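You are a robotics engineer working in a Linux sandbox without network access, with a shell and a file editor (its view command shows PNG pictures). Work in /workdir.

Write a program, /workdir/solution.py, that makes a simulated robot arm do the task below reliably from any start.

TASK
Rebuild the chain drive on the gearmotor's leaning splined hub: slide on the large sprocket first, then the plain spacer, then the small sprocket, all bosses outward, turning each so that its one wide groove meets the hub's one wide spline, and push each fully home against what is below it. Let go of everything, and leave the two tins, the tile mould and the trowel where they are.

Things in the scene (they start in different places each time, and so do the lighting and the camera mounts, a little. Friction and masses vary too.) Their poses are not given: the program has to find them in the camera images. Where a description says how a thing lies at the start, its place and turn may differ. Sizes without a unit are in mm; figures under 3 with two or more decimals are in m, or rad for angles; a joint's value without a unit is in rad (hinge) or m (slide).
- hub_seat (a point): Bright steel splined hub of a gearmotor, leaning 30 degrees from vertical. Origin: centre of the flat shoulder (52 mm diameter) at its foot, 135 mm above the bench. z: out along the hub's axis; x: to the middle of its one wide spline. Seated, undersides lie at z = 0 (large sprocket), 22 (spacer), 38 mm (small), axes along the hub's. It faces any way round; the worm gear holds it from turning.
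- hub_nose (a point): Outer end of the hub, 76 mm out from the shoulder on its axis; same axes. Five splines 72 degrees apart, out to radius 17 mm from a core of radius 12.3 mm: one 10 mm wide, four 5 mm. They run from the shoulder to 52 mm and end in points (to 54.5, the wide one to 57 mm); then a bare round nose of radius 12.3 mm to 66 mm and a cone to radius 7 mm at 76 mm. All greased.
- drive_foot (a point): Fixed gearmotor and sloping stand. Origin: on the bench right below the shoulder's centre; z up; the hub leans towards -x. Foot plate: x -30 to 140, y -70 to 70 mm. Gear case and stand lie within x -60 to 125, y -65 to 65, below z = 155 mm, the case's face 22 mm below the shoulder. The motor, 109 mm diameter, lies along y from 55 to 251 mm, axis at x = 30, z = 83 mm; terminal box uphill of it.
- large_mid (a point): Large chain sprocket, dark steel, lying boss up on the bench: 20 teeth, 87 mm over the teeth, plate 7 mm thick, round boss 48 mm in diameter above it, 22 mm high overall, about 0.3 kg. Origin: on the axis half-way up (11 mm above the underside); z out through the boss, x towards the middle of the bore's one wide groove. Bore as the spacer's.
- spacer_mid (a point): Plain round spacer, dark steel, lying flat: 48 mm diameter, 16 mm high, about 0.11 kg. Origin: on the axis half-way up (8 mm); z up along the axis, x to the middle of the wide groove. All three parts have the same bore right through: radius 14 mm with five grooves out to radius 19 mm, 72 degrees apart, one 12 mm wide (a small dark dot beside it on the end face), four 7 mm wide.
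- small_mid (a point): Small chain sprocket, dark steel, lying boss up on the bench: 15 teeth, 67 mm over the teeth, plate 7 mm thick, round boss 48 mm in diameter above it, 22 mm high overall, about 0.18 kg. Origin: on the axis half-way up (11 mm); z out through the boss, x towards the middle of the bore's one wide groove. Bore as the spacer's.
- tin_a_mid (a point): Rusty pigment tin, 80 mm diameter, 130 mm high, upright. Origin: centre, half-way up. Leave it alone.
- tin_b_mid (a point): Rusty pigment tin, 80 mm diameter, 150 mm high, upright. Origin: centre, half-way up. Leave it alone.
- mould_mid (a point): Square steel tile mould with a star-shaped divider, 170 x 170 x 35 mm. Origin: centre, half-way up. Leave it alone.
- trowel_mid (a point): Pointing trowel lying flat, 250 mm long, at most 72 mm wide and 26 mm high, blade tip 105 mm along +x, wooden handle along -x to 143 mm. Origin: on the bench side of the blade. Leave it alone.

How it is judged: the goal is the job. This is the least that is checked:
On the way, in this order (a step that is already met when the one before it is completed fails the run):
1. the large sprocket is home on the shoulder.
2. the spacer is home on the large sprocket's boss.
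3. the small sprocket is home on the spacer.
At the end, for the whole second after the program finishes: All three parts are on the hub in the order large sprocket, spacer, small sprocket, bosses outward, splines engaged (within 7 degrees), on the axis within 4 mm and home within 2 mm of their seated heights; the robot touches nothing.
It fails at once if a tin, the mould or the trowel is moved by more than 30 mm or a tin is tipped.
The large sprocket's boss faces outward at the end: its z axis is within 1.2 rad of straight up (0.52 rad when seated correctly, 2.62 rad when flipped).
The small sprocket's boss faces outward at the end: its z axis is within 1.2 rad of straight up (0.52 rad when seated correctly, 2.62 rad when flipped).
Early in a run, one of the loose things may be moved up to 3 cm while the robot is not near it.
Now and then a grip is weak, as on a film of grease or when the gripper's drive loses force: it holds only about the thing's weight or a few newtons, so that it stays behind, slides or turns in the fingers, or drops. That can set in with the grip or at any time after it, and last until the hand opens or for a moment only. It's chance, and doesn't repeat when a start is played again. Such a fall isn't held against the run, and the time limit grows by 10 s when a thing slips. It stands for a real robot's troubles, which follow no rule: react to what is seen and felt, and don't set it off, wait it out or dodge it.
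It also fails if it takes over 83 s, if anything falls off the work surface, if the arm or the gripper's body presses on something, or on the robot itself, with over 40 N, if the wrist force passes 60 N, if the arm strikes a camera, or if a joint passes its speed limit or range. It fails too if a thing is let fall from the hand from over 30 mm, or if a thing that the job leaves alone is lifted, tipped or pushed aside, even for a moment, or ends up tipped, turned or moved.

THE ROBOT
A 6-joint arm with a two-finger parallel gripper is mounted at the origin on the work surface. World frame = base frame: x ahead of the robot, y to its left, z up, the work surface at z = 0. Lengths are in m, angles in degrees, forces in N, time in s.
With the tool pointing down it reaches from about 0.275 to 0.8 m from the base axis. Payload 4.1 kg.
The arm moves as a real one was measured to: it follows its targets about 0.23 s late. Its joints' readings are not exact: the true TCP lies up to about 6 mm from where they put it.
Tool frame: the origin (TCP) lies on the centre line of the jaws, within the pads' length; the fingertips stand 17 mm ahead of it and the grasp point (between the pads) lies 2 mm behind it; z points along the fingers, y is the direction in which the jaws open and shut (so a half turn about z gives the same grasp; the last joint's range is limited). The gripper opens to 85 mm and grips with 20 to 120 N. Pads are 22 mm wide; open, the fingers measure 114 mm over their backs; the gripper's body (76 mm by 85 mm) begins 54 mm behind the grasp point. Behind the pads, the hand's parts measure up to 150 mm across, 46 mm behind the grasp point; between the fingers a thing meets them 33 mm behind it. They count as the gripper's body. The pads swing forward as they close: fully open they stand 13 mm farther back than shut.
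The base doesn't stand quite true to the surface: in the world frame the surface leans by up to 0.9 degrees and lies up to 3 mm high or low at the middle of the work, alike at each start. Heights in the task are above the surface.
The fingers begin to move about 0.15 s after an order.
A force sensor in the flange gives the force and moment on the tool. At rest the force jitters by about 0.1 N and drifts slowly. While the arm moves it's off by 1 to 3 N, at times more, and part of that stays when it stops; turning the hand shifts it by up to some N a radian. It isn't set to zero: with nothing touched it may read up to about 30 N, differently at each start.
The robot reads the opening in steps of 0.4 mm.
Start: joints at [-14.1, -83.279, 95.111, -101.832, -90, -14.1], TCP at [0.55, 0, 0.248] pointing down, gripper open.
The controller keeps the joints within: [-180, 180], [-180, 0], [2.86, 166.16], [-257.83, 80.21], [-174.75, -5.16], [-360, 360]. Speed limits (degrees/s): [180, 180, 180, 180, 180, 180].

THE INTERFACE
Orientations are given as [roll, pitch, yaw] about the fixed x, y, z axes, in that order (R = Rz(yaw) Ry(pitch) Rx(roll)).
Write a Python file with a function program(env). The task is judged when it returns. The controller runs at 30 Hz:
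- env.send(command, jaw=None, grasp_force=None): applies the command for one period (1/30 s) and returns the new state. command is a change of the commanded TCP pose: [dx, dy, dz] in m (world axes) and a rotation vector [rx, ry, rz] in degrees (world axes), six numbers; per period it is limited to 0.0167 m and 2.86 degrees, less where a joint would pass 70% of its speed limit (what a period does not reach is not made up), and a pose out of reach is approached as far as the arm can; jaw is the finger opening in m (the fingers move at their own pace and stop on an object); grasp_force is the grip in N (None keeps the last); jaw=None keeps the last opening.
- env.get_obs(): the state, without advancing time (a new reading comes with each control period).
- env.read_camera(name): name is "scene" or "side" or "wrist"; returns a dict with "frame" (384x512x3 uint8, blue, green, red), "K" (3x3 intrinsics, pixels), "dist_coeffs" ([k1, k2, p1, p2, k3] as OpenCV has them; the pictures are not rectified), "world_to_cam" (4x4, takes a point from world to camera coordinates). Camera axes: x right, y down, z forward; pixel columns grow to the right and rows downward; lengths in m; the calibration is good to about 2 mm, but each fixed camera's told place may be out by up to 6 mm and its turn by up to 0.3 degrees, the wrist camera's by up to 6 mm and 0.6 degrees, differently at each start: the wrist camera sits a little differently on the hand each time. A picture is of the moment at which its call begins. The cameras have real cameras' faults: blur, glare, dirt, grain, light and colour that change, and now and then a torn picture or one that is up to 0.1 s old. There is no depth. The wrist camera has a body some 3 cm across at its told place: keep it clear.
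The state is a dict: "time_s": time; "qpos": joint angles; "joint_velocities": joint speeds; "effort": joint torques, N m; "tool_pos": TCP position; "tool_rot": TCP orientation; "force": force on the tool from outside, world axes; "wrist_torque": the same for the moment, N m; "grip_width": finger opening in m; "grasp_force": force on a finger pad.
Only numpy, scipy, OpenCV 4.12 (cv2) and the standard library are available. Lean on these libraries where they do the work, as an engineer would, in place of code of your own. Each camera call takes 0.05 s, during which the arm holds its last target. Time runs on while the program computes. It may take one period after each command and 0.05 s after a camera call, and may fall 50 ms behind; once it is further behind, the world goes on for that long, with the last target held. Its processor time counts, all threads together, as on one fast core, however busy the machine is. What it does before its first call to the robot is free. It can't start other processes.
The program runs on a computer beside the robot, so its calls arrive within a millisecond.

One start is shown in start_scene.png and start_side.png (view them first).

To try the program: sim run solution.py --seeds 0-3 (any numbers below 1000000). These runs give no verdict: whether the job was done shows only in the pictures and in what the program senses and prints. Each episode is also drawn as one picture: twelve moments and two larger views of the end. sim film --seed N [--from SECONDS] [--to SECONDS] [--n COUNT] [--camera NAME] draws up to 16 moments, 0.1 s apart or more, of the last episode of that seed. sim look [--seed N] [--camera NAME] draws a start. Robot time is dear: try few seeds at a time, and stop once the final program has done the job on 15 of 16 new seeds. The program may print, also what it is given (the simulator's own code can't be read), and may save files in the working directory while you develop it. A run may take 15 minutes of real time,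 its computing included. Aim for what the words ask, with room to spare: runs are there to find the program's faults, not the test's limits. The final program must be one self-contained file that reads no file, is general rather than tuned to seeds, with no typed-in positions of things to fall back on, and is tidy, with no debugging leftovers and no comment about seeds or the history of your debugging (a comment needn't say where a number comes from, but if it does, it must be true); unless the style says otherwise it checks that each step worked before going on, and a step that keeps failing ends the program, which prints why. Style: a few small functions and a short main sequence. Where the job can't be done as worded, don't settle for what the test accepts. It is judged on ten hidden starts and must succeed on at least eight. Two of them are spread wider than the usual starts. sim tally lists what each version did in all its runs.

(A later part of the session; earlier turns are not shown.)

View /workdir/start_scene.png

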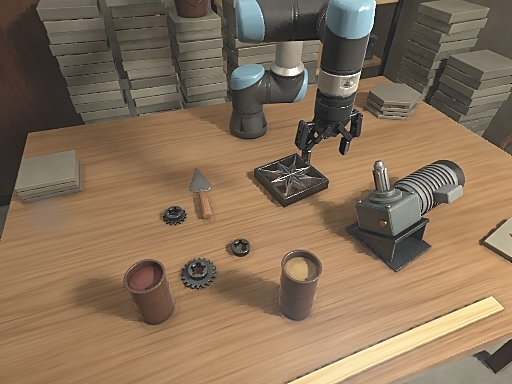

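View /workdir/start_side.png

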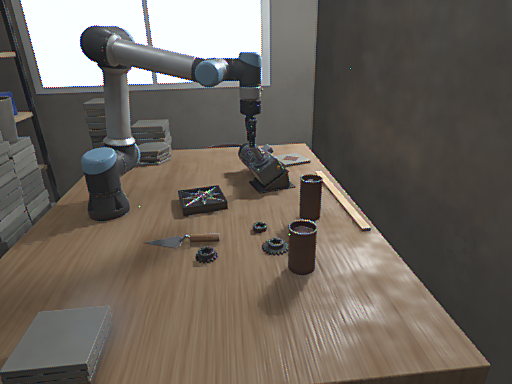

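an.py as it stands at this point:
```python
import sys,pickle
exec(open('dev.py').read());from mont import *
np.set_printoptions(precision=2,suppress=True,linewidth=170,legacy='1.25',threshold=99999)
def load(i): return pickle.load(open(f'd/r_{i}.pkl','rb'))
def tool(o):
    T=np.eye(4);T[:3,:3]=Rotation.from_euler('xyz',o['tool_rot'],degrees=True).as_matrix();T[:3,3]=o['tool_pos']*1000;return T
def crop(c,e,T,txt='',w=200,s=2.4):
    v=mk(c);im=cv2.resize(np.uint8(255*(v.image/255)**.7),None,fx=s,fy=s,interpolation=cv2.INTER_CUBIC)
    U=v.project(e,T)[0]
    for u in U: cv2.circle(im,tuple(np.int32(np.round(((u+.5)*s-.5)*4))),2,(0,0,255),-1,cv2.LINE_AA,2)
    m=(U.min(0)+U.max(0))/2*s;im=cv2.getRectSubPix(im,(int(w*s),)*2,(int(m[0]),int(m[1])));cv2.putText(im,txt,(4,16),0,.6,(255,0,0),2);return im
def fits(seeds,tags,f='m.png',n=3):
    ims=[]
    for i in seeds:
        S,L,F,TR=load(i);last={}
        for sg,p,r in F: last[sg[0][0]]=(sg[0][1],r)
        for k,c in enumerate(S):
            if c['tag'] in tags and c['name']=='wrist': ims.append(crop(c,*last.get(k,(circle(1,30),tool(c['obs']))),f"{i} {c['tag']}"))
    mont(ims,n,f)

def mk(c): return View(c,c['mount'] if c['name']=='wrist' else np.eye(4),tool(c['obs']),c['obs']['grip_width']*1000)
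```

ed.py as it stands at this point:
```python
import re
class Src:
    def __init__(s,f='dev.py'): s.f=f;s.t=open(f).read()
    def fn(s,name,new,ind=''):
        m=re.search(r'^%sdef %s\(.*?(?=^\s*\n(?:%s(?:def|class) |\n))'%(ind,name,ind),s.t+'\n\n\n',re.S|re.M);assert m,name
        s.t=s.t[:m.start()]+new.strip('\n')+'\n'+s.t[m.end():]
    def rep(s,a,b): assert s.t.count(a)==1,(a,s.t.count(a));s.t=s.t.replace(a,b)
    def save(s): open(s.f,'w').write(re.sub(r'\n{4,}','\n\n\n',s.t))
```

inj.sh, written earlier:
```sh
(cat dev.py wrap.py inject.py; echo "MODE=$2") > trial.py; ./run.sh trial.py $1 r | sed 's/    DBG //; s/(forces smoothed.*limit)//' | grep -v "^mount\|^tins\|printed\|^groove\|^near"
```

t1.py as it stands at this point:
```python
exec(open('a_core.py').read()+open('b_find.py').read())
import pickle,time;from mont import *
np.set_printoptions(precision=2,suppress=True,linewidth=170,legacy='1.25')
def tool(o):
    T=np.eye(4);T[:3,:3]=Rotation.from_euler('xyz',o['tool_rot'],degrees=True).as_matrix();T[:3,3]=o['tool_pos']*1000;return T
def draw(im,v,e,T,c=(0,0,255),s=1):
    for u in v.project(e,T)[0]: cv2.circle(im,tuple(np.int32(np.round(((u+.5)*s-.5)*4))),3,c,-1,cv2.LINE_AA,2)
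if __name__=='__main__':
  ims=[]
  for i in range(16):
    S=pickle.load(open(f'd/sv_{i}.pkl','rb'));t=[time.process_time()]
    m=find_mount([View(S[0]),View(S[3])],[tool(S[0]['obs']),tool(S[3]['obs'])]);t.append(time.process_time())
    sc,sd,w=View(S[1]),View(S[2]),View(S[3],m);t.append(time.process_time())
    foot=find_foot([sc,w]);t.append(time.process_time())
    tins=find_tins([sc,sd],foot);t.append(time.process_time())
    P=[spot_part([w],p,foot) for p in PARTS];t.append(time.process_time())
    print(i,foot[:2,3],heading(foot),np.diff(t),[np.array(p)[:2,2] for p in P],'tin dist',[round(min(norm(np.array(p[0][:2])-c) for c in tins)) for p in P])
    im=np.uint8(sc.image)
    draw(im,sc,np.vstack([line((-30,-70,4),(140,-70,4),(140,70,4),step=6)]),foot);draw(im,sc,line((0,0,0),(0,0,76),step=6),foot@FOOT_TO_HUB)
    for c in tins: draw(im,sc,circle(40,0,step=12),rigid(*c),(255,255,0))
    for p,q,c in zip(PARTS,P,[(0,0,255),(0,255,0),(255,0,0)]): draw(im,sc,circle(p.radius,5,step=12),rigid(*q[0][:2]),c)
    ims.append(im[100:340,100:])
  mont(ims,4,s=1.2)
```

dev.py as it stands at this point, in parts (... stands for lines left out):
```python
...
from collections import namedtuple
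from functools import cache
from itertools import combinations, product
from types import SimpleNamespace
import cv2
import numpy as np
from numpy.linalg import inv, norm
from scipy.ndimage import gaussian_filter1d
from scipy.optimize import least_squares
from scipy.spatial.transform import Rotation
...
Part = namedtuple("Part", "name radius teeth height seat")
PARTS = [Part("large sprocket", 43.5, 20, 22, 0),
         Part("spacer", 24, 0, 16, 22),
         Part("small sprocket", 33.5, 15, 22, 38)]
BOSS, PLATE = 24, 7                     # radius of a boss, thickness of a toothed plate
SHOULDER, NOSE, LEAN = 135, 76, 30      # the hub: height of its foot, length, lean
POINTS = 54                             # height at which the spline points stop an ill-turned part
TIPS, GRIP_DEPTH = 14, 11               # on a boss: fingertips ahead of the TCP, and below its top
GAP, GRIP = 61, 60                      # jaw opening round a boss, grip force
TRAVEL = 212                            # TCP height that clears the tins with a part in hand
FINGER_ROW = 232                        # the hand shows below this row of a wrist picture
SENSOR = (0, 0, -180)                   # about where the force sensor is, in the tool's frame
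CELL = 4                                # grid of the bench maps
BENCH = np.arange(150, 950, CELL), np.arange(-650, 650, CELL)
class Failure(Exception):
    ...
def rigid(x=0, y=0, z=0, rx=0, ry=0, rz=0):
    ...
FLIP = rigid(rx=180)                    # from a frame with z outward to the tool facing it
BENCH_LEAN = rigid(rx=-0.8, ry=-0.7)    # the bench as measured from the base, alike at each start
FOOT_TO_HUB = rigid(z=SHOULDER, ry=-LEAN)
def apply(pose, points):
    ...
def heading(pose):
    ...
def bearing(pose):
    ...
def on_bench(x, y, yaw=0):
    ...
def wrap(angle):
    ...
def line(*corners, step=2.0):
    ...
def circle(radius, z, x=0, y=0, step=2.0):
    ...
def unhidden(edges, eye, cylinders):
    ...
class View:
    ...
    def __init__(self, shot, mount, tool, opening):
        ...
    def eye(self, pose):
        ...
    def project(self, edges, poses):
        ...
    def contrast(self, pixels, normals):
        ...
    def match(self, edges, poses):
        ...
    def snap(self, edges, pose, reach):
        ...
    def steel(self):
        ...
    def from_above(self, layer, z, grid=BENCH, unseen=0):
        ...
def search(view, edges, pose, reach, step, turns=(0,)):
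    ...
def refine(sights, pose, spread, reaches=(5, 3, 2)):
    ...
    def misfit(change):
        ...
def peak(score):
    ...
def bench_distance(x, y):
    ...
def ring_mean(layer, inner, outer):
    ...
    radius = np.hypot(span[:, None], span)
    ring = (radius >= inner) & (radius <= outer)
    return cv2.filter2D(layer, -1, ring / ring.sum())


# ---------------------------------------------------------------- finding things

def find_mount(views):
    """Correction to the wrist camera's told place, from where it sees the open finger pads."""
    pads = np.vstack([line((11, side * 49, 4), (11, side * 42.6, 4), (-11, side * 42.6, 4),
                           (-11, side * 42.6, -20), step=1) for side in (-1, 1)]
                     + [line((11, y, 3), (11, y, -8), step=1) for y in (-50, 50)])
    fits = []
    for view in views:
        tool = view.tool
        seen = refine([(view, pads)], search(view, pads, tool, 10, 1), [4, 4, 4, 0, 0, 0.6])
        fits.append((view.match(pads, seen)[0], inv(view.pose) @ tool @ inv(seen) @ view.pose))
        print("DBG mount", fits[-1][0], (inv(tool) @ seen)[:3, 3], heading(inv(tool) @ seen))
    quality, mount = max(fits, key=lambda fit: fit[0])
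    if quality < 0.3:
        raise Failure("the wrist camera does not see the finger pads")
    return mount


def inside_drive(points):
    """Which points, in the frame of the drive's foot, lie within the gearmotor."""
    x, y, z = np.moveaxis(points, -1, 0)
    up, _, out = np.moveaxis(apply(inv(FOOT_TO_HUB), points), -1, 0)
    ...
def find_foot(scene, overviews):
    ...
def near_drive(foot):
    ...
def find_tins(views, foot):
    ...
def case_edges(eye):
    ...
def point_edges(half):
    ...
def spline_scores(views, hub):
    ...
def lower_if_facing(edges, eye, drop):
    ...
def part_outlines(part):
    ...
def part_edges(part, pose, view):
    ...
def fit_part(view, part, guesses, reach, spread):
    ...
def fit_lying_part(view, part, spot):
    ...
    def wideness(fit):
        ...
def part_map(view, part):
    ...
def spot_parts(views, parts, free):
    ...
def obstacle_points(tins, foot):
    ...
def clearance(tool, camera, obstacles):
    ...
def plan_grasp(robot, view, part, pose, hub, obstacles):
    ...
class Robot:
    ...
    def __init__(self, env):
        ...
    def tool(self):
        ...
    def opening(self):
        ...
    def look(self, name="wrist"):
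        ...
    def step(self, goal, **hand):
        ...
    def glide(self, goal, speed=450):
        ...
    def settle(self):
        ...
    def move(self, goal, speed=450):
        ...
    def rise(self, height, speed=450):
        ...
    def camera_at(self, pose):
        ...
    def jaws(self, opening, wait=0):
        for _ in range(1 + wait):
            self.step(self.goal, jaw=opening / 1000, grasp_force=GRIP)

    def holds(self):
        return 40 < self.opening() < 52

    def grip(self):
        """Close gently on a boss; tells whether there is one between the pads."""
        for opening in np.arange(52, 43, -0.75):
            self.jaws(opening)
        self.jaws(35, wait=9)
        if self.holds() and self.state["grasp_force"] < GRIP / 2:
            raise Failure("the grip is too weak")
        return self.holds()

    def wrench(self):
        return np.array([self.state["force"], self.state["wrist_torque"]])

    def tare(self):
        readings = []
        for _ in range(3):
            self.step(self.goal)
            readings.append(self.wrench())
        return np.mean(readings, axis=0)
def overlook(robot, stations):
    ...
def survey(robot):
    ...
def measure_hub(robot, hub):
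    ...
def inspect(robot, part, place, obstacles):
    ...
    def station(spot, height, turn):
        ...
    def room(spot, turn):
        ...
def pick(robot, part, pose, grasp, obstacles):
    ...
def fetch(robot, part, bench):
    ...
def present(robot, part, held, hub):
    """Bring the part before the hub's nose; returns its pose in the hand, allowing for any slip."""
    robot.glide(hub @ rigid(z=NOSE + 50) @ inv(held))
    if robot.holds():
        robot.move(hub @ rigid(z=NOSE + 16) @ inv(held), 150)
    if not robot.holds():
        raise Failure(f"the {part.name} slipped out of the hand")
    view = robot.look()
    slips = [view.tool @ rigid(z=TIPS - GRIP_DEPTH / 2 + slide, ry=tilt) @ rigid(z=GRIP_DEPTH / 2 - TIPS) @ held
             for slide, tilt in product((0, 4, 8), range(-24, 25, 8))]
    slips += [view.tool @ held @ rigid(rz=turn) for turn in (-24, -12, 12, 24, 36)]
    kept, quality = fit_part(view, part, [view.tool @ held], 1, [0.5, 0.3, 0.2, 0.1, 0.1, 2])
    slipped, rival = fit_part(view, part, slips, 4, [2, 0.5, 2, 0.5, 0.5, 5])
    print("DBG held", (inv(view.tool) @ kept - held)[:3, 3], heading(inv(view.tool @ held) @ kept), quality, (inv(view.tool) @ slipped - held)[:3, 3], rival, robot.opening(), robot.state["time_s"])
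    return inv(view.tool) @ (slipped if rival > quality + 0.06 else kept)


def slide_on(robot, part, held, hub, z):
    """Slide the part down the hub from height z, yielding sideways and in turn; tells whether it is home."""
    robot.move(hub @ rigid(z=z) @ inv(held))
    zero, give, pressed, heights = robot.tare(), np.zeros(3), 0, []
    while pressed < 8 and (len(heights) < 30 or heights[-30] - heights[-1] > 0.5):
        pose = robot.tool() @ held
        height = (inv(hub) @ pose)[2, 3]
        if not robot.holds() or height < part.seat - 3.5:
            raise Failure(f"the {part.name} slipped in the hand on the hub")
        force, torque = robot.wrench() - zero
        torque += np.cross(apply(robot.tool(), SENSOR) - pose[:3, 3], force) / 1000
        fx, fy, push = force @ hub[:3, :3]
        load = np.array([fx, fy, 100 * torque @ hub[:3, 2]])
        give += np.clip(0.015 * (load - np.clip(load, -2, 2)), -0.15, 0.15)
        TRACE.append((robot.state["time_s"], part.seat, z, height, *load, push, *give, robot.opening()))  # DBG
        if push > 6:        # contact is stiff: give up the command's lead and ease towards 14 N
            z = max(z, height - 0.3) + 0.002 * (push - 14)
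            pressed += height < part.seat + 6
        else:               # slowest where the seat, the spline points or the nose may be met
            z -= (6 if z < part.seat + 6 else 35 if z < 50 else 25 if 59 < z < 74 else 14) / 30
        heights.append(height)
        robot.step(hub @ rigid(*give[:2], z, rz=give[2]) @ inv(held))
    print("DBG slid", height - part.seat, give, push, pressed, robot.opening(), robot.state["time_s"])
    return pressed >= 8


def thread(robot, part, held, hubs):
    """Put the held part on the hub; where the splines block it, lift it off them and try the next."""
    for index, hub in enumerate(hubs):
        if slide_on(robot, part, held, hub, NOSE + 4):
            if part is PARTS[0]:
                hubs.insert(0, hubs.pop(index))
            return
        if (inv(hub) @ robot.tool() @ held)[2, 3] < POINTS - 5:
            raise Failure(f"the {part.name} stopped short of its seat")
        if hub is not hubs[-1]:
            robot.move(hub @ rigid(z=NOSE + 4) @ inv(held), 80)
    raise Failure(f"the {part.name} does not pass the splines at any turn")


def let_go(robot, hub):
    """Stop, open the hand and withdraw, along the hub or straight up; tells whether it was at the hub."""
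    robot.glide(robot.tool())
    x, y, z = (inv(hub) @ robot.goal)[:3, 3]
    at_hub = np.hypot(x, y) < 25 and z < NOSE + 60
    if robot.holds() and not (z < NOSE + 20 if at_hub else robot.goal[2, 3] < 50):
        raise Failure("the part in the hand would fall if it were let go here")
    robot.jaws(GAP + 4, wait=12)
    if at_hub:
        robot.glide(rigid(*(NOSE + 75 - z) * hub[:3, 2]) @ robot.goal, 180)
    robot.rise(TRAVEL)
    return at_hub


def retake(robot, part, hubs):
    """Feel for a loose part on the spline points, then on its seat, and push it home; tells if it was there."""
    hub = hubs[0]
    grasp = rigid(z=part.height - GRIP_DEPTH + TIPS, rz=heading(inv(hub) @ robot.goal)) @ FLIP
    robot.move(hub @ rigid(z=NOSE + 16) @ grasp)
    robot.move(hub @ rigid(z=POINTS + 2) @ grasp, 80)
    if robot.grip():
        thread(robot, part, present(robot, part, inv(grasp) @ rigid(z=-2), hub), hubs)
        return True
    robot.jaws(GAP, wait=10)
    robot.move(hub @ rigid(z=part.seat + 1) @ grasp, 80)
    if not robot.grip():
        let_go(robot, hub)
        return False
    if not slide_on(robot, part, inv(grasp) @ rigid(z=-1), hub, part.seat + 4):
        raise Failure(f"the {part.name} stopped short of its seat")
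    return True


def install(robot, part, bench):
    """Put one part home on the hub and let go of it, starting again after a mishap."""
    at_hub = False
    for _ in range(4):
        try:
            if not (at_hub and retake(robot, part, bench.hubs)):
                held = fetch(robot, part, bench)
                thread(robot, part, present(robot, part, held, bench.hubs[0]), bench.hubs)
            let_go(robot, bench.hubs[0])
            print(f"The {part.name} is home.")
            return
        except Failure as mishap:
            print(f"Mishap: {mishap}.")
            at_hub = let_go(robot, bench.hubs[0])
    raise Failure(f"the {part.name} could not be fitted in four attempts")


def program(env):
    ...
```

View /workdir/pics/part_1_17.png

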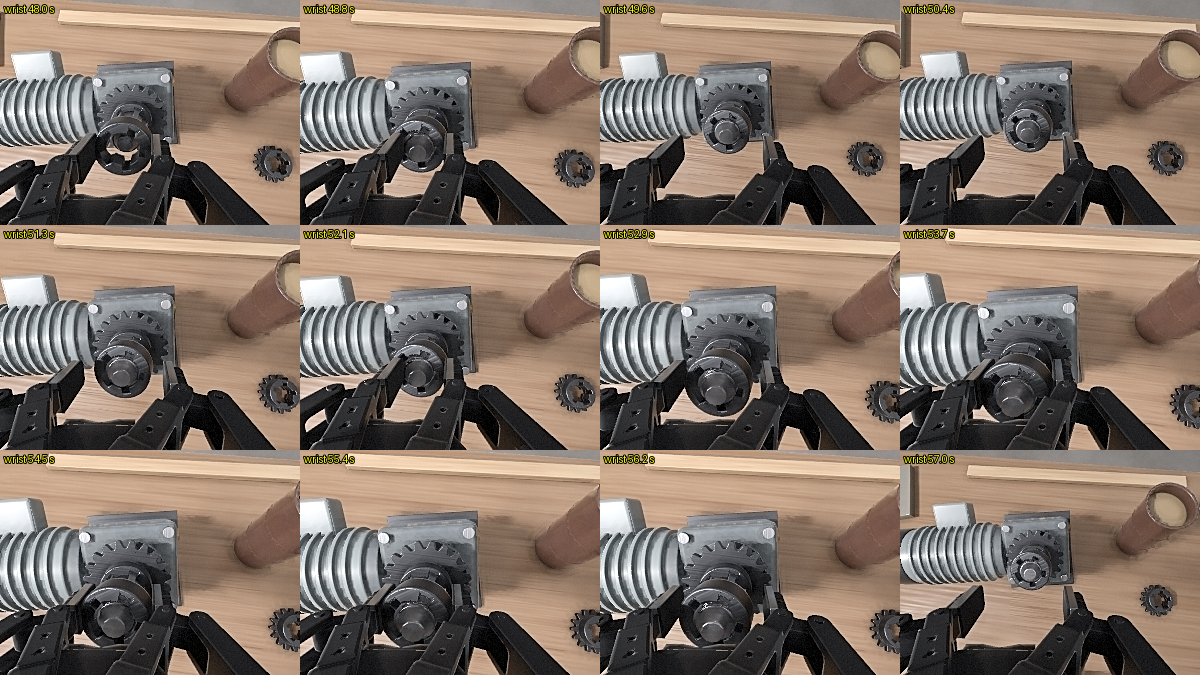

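```bash
cd /workdir; cat > t6.py <<'E'
from an import *
import re
txt=open('all.log').read();A=[];B=[]
for i in range(4,17):
    blk=[b for b in re.split(r'(?m)^(?=seed \d+:)',txt) if b.startswith(f'seed {i}:')][-1]
    dl=[np.array(m.split(),float)*(i>9) for m in re.findall(r'held \[(.*?)\]',blk)]
    S,L,F,T=load(i);T=np.array(T);H=[r for sg,p,r in F if len(sg)>3][-1];ang=int(re.findall(r'hub .*?\[(\d+),',blk)[-1])
    for n,p in enumerate(PARTS):
        t=T[(T[:,1]==p.seat)&(T[:,3]>p.seat+7)]
        if not len(t): continue
        o=min(L,key=lambda o:abs(o['time_s']-t[0,0]));R=(inv(H)@tool(o))[:2,:2]
        g=rigid(rz=ang)[:2,:2]@t[-1,8:10];g=g*(1+1.2*(norm(g)>.3)/max(norm(g),.01))
        print(i,n,'spin',round(heading(inv(H)@tool(o))),'hub',g,'tool',R.T@g,'d',dl[n],'maxlat',norm(t[:,4:6],axis=1).max().round(1),'push',t[:,7].max().round(1))
        A.append(np.c_[np.eye(2),R,R*dl[n][:2]]);B.append(g)
A=np.vstack(A);B=np.concatenate(B);x=np.linalg.lstsq(A,B)[0];print(x,np.sqrt((B**2).mean()),(A@x-B).std())
E
python3 t6.py
```

```text
4 0 spin 69 hub [-0.14  0.17] tool [ 0.11 -0.19] d [-0. -0.  0.] maxlat 2.9 push 2.9
4 1 spin -121 hub [-2.8  -2.26] tool [3.38 1.23] d [-0.  0.  0.] maxlat 13.1 push 17.5
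5 0 spin -90 hub [-0.92 -2.36] tool [2.36 0.92] d [-0. -0.  0.] maxlat 7.0 push 5.1
5 1 spin 60 hub [-1.28  0.98] tool [ 0.21 -1.6 ] d [-0. -0.  0.] maxlat 5.9 push 9.0
5 2 spin -20 hub [ 0.06 -0.18] tool [0.12 0.14] d [-0. -0.  0.] maxlat 3.4 push 1.8
6 0 spin -66 hub [-0.39 -1.83] tool [1.51 1.1 ] d [-0.  0.  0.] maxlat 4.5 push 3.9
6 1 spin -96 hub [-0.27 -2.07] tool [2.09 0.05] d [-0. -0.  0.] maxlat 5.3 push 4.7
6 2 spin 104 hub [0. 0.] tool [0. 0.] d [-0. -0.  0.] maxlat 1.6 push 2.7
7 0 spin -34 hub [ 1.57 -0.22] tool [ 1.43 -0.69] d [-0. -0.  0.] maxlat 4.1 push 4.0
8 0 spin -69 hub [-1.88 -1.7 ] tool [0.92 2.36] d [-0.  0.  0.] maxlat 7.0 push 8.6
8 1 spin -119 hub [-2.04 -1.77] tool [2.54 0.92] d [-0. -0.  0.] maxlat 6.9 push 3.3
8 2 spin 121 hub [-1.57 -0.75] tool [ 0.17 -1.73] d [-0.  0.  0.] maxlat 4.1 push 6.2
9 0 spin 27 hub [0. 0.] tool [0. 0.] d [-0.  0.  0.] maxlat 1.2 push 0.7
9 1 spin -153 hub [-3.05  0.42] tool [2.53 1.76] d [-0. -0.  0.] maxlat 8.1 push 12.3
9 2 spin 117 hub [-2.16  0.75] tool [ 1.65 -1.59] d [-0.  0.  0.] maxlat 5.4 push 7.1
10 0 spin 5 hub [0. 0.] tool [0. 0.] d [ 1.64  0.36 -1.77] maxlat 1.4 push 1.0
10 1 spin 71 hub [-0.24  0.02] tool [-0.06 -0.23] d [ 0.56  0.31 -0.35] maxlat 4.9 push 8.7
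10 2 spin -46 hub [ 0.11 -2.25] tool [1.7  1.48] d [-0.04  0.41  0.04] maxlat 6.4 push 9.9
11 0 spin -75 hub [-1.69 -2.89] tool [2.35 2.38] d [ 0.46  0.5  -0.03] maxlat 8.9 push 12.5
11 1 spin -125 hub [-3.01 -1.6 ] tool [3.04 1.56] d [ 0.02  0.88 -1.56] maxlat 11.7 push 14.4
11 2 spin 3 hub [0. 0.] tool [0. 0.] d [ 0.83  0.11 -0.09] maxlat 1.5 push 0.8
12 0 spin 36 hub [0.1  0.08] tool [0.13 0.  ] d [-0.33  0.96 -1.03] maxlat 2.9 push 3.0
12 1 spin 106 hub [-0.87  3.19] tool [3.2  0.05] d [0.01 0.25 0.03] maxlat 11.0 push 9.9
12 2 spin 145 hub [-0.93  2.09] tool [1.95 1.19] d [ 0.5   0.33 -0.04] maxlat 7.1 push 7.1
13 0 spin 70 hub [-0.97  1.69] tool [ 1.25 -1.49] d [ 0.62  0.8  -0.31] maxlat 3.9 push 1.3
13 1 spin -99 hub [-2.36 -2.  ] tool [2.35 2.02] d [-0.13 -0.08  0.12] maxlat 8.0 push 10.7
13 2 spin -120 hub [-2.28 -1.32] tool [2.28 1.33] d [ 0.1   0.28 -0.02] maxlat 5.5 push 7.1
14 0 spin -60 hub [-0.97 -1.16] tool [0.51 1.43] d [0.64 0.74 0.02] maxlat 3.3 push 1.5
14 1 spin 170 hub [-2.2   1.76] tool [2.45 1.34] d [-0.29  0.01  0.96] maxlat 8.6 push 10.7
14 2 spin 71 hub [-1.34  1.13] tool [ 0.62 -1.64] d [ 1.2  -0.43 -0.04] maxlat 4.6 push 5.1
15 0 spin -164 hub [-1.17  2.26] tool [0.49 2.5 ] d [0.34 1.16 0.02] maxlat 6.3 push 9.2
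15 1 spin -23 hub [0. 0.] tool [0. 0.] d [ 1.52  0.16 -2.78] maxlat 1.1 push 1.0
15 2 spin -24 hub [0. 0.] tool [0. 0.] d [ 0.75  0.66 -0.16] maxlat 0.9 push 0.6
16 0 spin 151 hub [-3.37  1.75] tool [ 3.8 -0.1] d [ 0.42  0.87 -0.02] maxlat 9.5 push 12.7
16 1 spin -117 hub [-2.83 -2.26] tool [3.3  1.48] d [-0.4   0.71 -0.03] maxlat 12.3 push 17.4
16 2 spin -97 hub [-2.86 -2.5 ] tool [2.84 2.53] d [0.9  0.18 0.09] maxlat 11.3 push 12.3
[-1.18 -0.16  1.56  0.18 -0.27  0.71] 1.6250633966042674 0.8456389491587897
```

```bash
cd /workdir; python3 - <<'E'
from ed import *
s=Src()
s.fn('find_mount','''
def find_mount(views):
    """Correction to the wrist camera's told place, from where it sees the open finger pads."""
    pads = [line((11, side * 49, 4), (11, side * 42.6, 4), (-11, side * 42.6, 4), (-11, side * 42.6, -20), step=1)
            for side in (-1, 1)] + [line((11, y, 3), (11, y, -8), step=1) for y in (-50, 50)]
    pads = np.vstack(pads) - (1.2, 0, 0)    # measured offset of this outline
    fits = []
    for view in views:
        seen = refine([(view, pads)], search(view, pads, view.tool, 10, 1), [4, 4, 4, 0, 0, 0.6])
        fits.append((view.match(pads, seen)[0], inv(view.pose) @ view.tool @ inv(seen) @ view.pose))
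        print("DBG mount", fits[-1][0], (inv(view.tool) @ seen)[:3, 3])
    quality, mount = max(fits, key=lambda fit: fit[0])
    if quality < 0.3:
        raise Failure("the wrist camera does not see the finger pads")
    return mount
''')
s.fn('grip','''
    def grip(self):
        """Close gently on a boss, afresh if the grip feels weak; tells whether one is between the pads."""
        for _ in range(2):
            for opening in np.arange(52, 43, -0.75):
                self.jaws(opening)
            self.jaws(35, wait=9)
            if not self.holds() or self.state["grasp_force"] > GRIP / 2:
                return self.holds()
            print("DBG weak grip")
            self.jaws(GAP, wait=8)
        raise Failure("the grip is too weak")
''','    ')
s.rep('''    return inv(view.tool) @ (slipped if rival > quality + 0.06 else kept)
''','''    held = inv(view.tool) @ (slipped if rival > quality + 0.06 else kept)
    return rigid(y=-held[1, 3]) @ held      # the jaws keep it centred
''')
s.rep('product((0, 4, 8), range','product((-3, 1, 5, 9), range')
s.rep('''        if push > 6:        # contact is stiff: give up the command's lead and ease towards 14 N
            z = max(z, height - 0.3) + 0.002 * (push - 14)
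            pressed += height < part.seat + 6
        else:               # slowest where the seat, the spline points or the nose may be met
            z -= (6 if z < part.seat + 6 else 35 if z < 50 else 25 if 59 < z < 74 else 14) / 30
''','''        if push > (14 if part.seat + 6 < height < POINTS - 5 else 7):
            # Contact is stiff: give up the command's lead and ease towards 18 N.
            z = max(z, height - 0.4) + 0.002 * (push - 18)
            pressed += height < part.seat + 6
        else:
            # Go slowly where the seat, the spline points or the nose may be met.
            z -= (6 if z < part.seat + 5 else 35 if part.seat + 11 < z < 50 else 25 if 59 < z < 74 else 14) / 30
''')
s.rep('tells whether it is home."""\n    robot.move(hub @ rigid(z=z)','tells whether it is pushed home."""\n    robot.move(hub @ rigid(z=z)')
s.fn('thread','''
def thread(robot, part, held, hubs):
    """Put the held part home on the hub; if the splines block it, lift it and try the next of them."""
    index, height = 0, NOSE
    for _ in range(7):
        if height > POINTS + 8:
            held, height = present(robot, part, held, hubs[index]), NOSE - 3
        if slide_on(robot, part, held, hubs[index], height + 7):
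            if part is PARTS[0]:
                hubs.insert(0, hubs.pop(index))
            return
        height = (inv(hubs[index]) @ robot.tool() @ held)[2, 3]
        if height < POINTS - 6:
            raise Failure(f"the {part.name} stopped short of its seat")
        robot.move(rigid(*7 * hubs[0][:3, 2]) @ robot.goal, 60)
        if height <= POINTS + 8:
            index = (index + 1) % len(hubs)
    raise Failure(f"the {part.name} does not pass the splines at any turn")
''')
s.rep('z < NOSE + 20 if at_hub','z < NOSE + 14 if at_hub')
s.fn('retake','''
def retake(robot, part, hubs):
    """Feel for a loose part on the spline points, then on its seat, and push it home; tells if it was there."""
    hub = hubs[0]
    grasp = rigid(z=part.height - GRIP_DEPTH + TIPS + 1, rz=heading(inv(hub) @ robot.goal)) @ FLIP
    robot.glide(hub @ rigid(z=NOSE + 16) @ grasp, 150)
    robot.move(hub @ rigid(z=POINTS - (0 if part.teeth else 9)) @ grasp, 100)
    if robot.grip():
        thread(robot, part, inv(robot.tool()) @ hub @ rigid(z=POINTS - 2), hubs)
        return True
    robot.jaws(GAP, wait=10)
    robot.move(hub @ rigid(z=part.seat) @ grasp, 100)
    if not robot.grip():
        let_go(robot, hub)
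        return False
    if not slide_on(robot, part, inv(grasp), hub, part.seat + 3):
        raise Failure(f"the {part.name} stopped short of its seat")
    return True
''')
s.rep('''                held = fetch(robot, part, bench)
                thread(robot, part, present(robot, part, held, bench.hubs[0]), bench.hubs)
''','''                thread(robot, part, fetch(robot, part, bench), bench.hubs)
''')
s.save()
E
bash inj.sh 17 "['','turn nose','']"; bash inj.sh 19 "['low','','turn nose']";  bash inj.sh 20 "['air','','nose']"
```

```text
seed 17: ran (65.41 s, 0.29 s of it while the program computed)
  peaks : {'wrist_N': 23.86, 'joint_speed': 0.57}
spots [ 330.   -418.      0.46  442.   -142.      0.93  618.   -210.      0.69]
hub [645.44  49.05 139.99] 10.26 [259, 331, 187, 43, 115] [98.99 62.43 62.34 62.31 56.53] 66.79 8.34
inspect large sprocket [0.76 0.1  0.37] [ 334.97 -415.67    5.97] 0.43 40 11.78
grasp (100, 0, -2, -49, 0.046538793)
held [ 1.35  0.81 -1.72] -0.48 0.45 [ 1.82  1.05 -2.51] 0.46 45.42 17.62
slid 1.92 [ 0.   -0.08 -0.01] 12.84 8 45.42 22.51
    The large sprocket is home.
inspect spacer [0.06 0.86 0.33] [ 442.02 -138.61    6.89] 0.47 40 26.66
grasp (100, 0, -49, 154, 0.06162008)
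held [ 0.11  0.98 -0.15] 4.67 0.36 [-3.18 -0.71  4.98] 0.37 45.42 33.44
    INJECT turn nose 35.19
slid 35.48 [-0.4  -0.46 -1.09] 8.83 0 43.84 36.69
slid 8.22 [ 0.15  0.09 -0.47] 13.63 0 43.45 41.76
    Mishap: the spacer stopped short of its seat.
slid 0.49 [ 0.   -0.18  0.  ] 10.92 8 45.42 48.16
    The spacer is home.
inspect small sprocket [0.17 0.37 0.73] [ 615.86 -203.56    7.14] 0.42 40 52.38
grasp (23, 0, 20, 54, 0.038855065)
held [-0.05  1.39 -0.04] -0.22 0.36 [-1.13  1.15  1.68] 0.34 45.03 58.83
slid 2.35 [ 0.   -0.9   0.35] 16.71 8 45.03 62.54
    The small sprocket is home.
seed 17 drawn, picture: /workdir/pics/film_46_17.png
1 run
seed 19: ran (75.03 s, 0.38 s of it while the program computed)
  peaks : {'wrist_N': 54.63, 'joint_speed': 0.55}
spots [ 638.   -214.      0.87  502.   -434.      0.9   494.   -242.      0.85]
hub [608.17 188.59 138.78] -0.22 [292, 76, 4, 148, 220] [63.86 43.8  42.99 40.91 39.11] 47.09 8.41
inspect large sprocket [0.89 0.16 0.34] [ 632.84 -210.4     8.93] 0.4 40 11.74
grasp (25, 0, -43, -10, 0.012810799)
held [ 0.66 -0.27 -0.36] 0.46 0.31 [ 1.9   0.41 -2.53] 0.31 45.42 18.51
    INJECT low 21.73
    Mishap: the large sprocket slipped in the hand on the hub.
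slid 0.64 [ 0.   -0.42 -0.55] 15.1 8 45.42 28.89
    The large sprocket is home.
inspect spacer [0.06 0.92 0.35] [ 502.07 -429.55    9.56] 0.51 40 33.61
grasp (60, 0, -8, 114, 0.09905278)
held [ 0.16  0.32 -0.14] -0.32 0.38 [ 0.58  0.53 -0.81] 0.38 45.42 41.16
slid 1.16 [ 0.  -0.7  0. ] 16.73 8 45.42 45.54
    The spacer is home.
inspect small sprocket [0.2  0.33 0.84] [ 486.6  -236.6     5.09] 0.4 40 50.02
grasp (100, 0, 18, -11, 0.025258964)
held [ 0.12  0.82 -0.04] 1.34 0.23 [ 1.3   1.39 -2.73] 0.25 45.42 56.67
    INJECT turn nose 58.52
slid 16.04 [-0.89 -0.63 -0.79] 10.44 0 44.63 59.99
slid 6.27 [-0.03  0.64 -1.86] 15.9 0 44.63 66.12
    Mishap: the small sprocket stopped short of its seat.
slid 0.2 [ 0.  -0.1  0. ] 7.58 8 45.42 72.12
    The small sprocket is home.
seed 19 drawn, picture: /workdir/pics/film_47_19.png
1 run
seed 20: ran (80.22 s, 0.32 s of it while the program computed)
  peaks : {'wrist_N': 17.92, 'joint_speed': 0.58}
spots [ 394.   -206.      0.82  526.   -122.      0.94  550.   -362.      0.87]
hub [594.89 104.56 137.5 ] 15.94 [327, 111, 39, 183, 255] [77.16 51.4  49.05 47.22 45.23] 55.04 8.43
inspect large sprocket [0.76 0.1  0.34] [ 396.64 -203.28    3.33] 0.44 40 11.53
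grasp (100, 0, 62, -157, 0.014935121)
    INJECT air 15.98
    Mishap: the large sprocket slipped out of the hand.
spots [ 434.   -162.      0.89  522.   -122.      0.94  554.   -366.      0.86]
inspect large sprocket [0.8  0.1  0.34] [ 439.88 -160.6     3.05] 0.41 40 25.02
grasp (100, 0, -2, -117, 0.019684704)
held [ 1.42  0.12 -0.79] 0.03 0.35 [ 2.7   0.09 -3.21] 0.35 45.42 31.13
slid 1.17 [-0.14  0.    0.02] 13.29 8 45.42 36.18
    The large sprocket is home.
inspect spacer [0.06 0.88 0.34] [ 526.82 -119.46    6.05] 0.49 40 40.2
grasp (100, 0, 14, 179, 0.045436054)
held [-0.33 -0.73 -0.12] 0.11 0.36 [-2.77 -1.6   5.09] 0.4 45.42 47.82
slid 1.89 [-0.31 -0.21  0.43] 12.13 8 45.42 52.17
    The spacer is home.
inspect small sprocket [0.2  0.33 0.83] [ 551.81 -360.08    7.5 ] 0.43 40 56.75
grasp (27, 7, -177, 82, 0.06805144)
held [-0.23  0.29 -0.01] 0.28 0.52 [-0.13  0.22  0.  ] 0.52 46.21 65.5
    Mishap: the small sprocket slipped in the hand on the hub.
    INJECT nose 74.58
weak grip
slid 0.59 [-0.07  0.   -0.03] 11.74 8 45.42 77.25
    The small sprocket is home.
seed 20 drawn, picture: /workdir/pics/film_48_20.png
1 run
```

```bash
cd /workdir; cat >> an.py <<'E'
def show(i,a,b,st=2):
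    S,L,F,T=load(i);H=[r for sg,p,r in F if len(sg)>3][-1]
    for o in L[::st]:
        if a<o['time_s']<b: print(round(o['time_s'],2),(inv(H)@tool(o))[:3,3],o['force']@H[:3,:3],round(o['grip_width']*1000,1),round(o['grasp_force'],1))
E
python3 -c "
from an import *
L=load(19)[1];f=np.array([norm(o['force']) for o in L]);t=L[f.argmax()]['time_s'];show(19,t-.5,t+.4,1)
print();T=np.array(load(20)[3]);print(T[(T[:,0]>65)&(T[:,0]<73)][::6][:,[0,2,3,4,5,6,7,8,9,10,11]]);show(20,61,72,15)
fits([20],['present'])"; sim film --seed 20 --from 61.5 --to 80 --n 16 --camera wrist
```

View /workdir/m.png

```text
21.86 [-0.8   0.18 49.7 ] [ 0.15 -8.6   4.09] 45.4 61.9
21.89 [-0.8   0.17 48.53] [ 0.26 -8.42  5.19] 47.0 23.8
21.93 [-0.64  0.22 47.44] [ 2.4  -8.34  6.85] 50.2 0.6
21.96 [-0.42  0.26 46.43] [ 2.43 -8.11  7.46] 50.6 0.0
21.99 [-0.34  0.27 45.32] [ 2.53 -8.    7.6 ] 50.6 0.0
22.02 [-0.33  0.29 44.18] [ 2.15 -7.45  7.98] 50.6 0.0
22.06 [-0.33  0.3  43.03] [ 2.14 -7.39  7.62] 50.6 0.0
22.09 [-0.33  0.28 41.86] [ 1.87 -7.13  7.3 ] 50.6 0.0
22.12 [-0.31  0.28 40.72] [ 1.93 -7.02  6.59] 50.6 0.0
22.16 [-0.27  0.28 39.67] [ 2.38 -7.3   6.65] 50.6 0.0
22.19 [-0.31  0.3  38.61] [ 2.55 -7.8   6.61] 49.0 0.0
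22.23 [-0.33  0.28 37.65] [ 2.07 -7.16  6.76] 44.6 0.0
22.26 [-0.34  0.27 36.79] [ 2.11 -6.85  7.13] 39.9 0.0
22.29 [-0.16  0.12 36.29] [ -7.3  -14.62  46.49] 35.9 19.8
22.32 [ 0.15  0.04 36.3 ] [-22.06 -17.25  67.11] 35.5 34.2
22.36 [ 0.14  0.05 36.37] [-19.78 -17.43  60.41] 35.5 31.5
22.39 [ 0.13  0.03 36.51] [-15.74 -16.71  49.65] 35.5 27.1
22.43 [ 0.05  0.04 36.58] [-12.51 -15.82  40.96] 35.5 23.5
22.46 [ 0.06  0.06 36.65] [ -2.6  -10.98  22.32] 36.7 7.2
22.49 [ 0.08  0.34 36.59] [ 1.89 -6.93  7.34] 41.5 0.0
22.52 [-0.11  0.37 36.41] [ 1.66 -7.32  7.14] 46.2 0.0
22.56 [-0.24  0.33 36.38] [ 1.81 -7.34  7.24] 51.4 0.0
22.59 [-0.28  0.3  36.41] [ 1.87 -7.53  7.28] 56.1 0.0
22.62 [-0.28  0.31 36.48] [ 2.07 -7.52  7.37] 60.8 0.0
22.66 [-0.29  0.29 36.53] [ 1.69 -7.51  7.53] 64.4 0.0
22.69 [-0.34  0.3  36.57] [ 1.84 -7.61  7.25] 64.8 0.0

[[66.25 80.   80.08  0.09 -0.04  0.65  0.04  0.    0.    0.   46.21]
 [66.45 77.2  79.5   0.35  0.07  0.66 -0.22  0.    0.    0.   46.21]
 [66.65 74.4  77.38  0.1  -0.01  0.31 -0.32  0.    0.    0.   46.21]
 [66.85 69.77 74.49  0.57 -0.67  2.03  0.2   0.    0.    0.   46.21]
 [67.05 64.77 70.21 -0.2   0.11 -0.66  0.05  0.    0.    0.   46.21]
 [67.25 59.77 65.34 -0.52 -0.09 -1.49  0.12  0.    0.    0.   46.21]
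 [67.45 56.6  60.6   0.62 -0.52  1.05 -0.34  0.    0.    0.   46.21]
 [67.65 53.8  57.11 -0.34 -0.87 -0.33  0.01  0.    0.    0.01 46.21]
 [67.85 51.   54.17  0.42 -0.84  1.29  0.15  0.    0.    0.01 46.21]
 [68.05 47.5  51.28 -0.28 -0.7  -0.6   0.49  0.    0.    0.01 46.21]
 [68.25 44.7  48.   -0.27 -0.56  0.67  0.28  0.    0.    0.01 46.21]
 [68.45 42.43 45.03 -0.39 -0.98  1.74  0.53  0.    0.    0.02 46.21]
 [68.65 41.23 42.83 -0.05 -1.5   0.92  0.4   0.    0.    0.02 46.21]
 [68.85 40.03 41.38 -0.51 -1.12  0.17  0.29  0.    0.    0.04 46.21]
 [69.05 38.83 40.26 -1.02 -0.66  0.59  4.42  0.    0.    0.04 46.21]
 [69.25 37.63 39.22 -1.31  0.04  0.45  6.72  0.    0.    0.04 46.61]
 [69.45 36.43 38.05 -1.09 -0.41  2.48  6.45  0.    0.    0.05 46.61]
 [69.65 35.23 36.84 -0.86 -0.04  1.5   5.6   0.    0.    0.05 46.61]
 [69.85 34.03 35.63 -1.04  0.14  1.23  5.49  0.    0.    0.07 46.61]]
61.3 [-195.07 -433.96   -5.37] [  4.58 -19.68  -1.53] 60.8 0.0
61.8 [-198.71 -433.7   -11.65] [  4.34 -19.65  -1.24] 60.8 0.0
62.3 [-198.37 -433.99  -11.33] [  6.77 -18.41   4.22] 45.4 60.3
62.8 [-166.11 -435.96   43.25] [  3.22 -19.3   -3.36] 45.4 61.6
63.3 [-100.9  -427.76  151.12] [  4.2  -21.46  -2.61] 45.4 61.6
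63.8 [ -67.99 -302.47  155.96] [  5.83 -19.92  -4.97] 46.2 33.2
64.3 [ -35.42 -160.51  153.95] [  7.79 -17.58  -6.03] 46.2 33.0
64.8 [ -4.64 -24.45 148.99] [ 10.96 -13.77  -2.53] 46.2 33.1
65.3 [ -0.74  -1.72 119.64] [ 10.49 -14.98  -2.45] 46.2 33.0
65.85 [ -1.01  -1.52 109.53] [  9.54 -15.11  -3.63] 46.2 33.0
66.35 [ -1.06  -1.53 106.47] [  9.89 -14.7   -2.74] 46.2 33.0
66.85 [ -1.05  -1.55 100.97] [ 10.1  -15.39  -2.76] 46.2 33.0
67.35 [-1.07 -1.55 89.35] [  9.98 -14.97  -2.91] 46.2 32.4
67.85 [-1.09 -1.53 80.64] [  9.88 -15.44  -2.81] 46.2 32.4
68.35 [-1.16 -1.59 72.97] [  9.43 -15.94  -2.17] 46.2 32.4
68.85 [-1.18 -1.59 67.85] [  8.95 -15.18  -2.67] 46.2 32.4
69.35 [-0.82 -1.49 65.11] [  9.01 -13.82   3.35] 46.6 36.3
69.85 [-0.82 -1.51 62.1 ] [  9.19 -13.82   2.53] 46.6 33.1
70.35 [-0.69 -1.56 60.83] [ 10.91 -14.82  -1.23] 62.4 0.0
70.85 [-0.53 -1.69 82.79] [ 10.86 -14.81  -1.86] 65.2 0.0
71.35 [ -0.12  -1.21 131.9 ] [ 11.29 -14.5   -1.85] 65.2 0.0
71.85 [ 0.15 -0.12 87.67] [ 11.2  -14.53  -1.25] 65.2 0.0
picture: /workdir/pics/part_2_20.png
```

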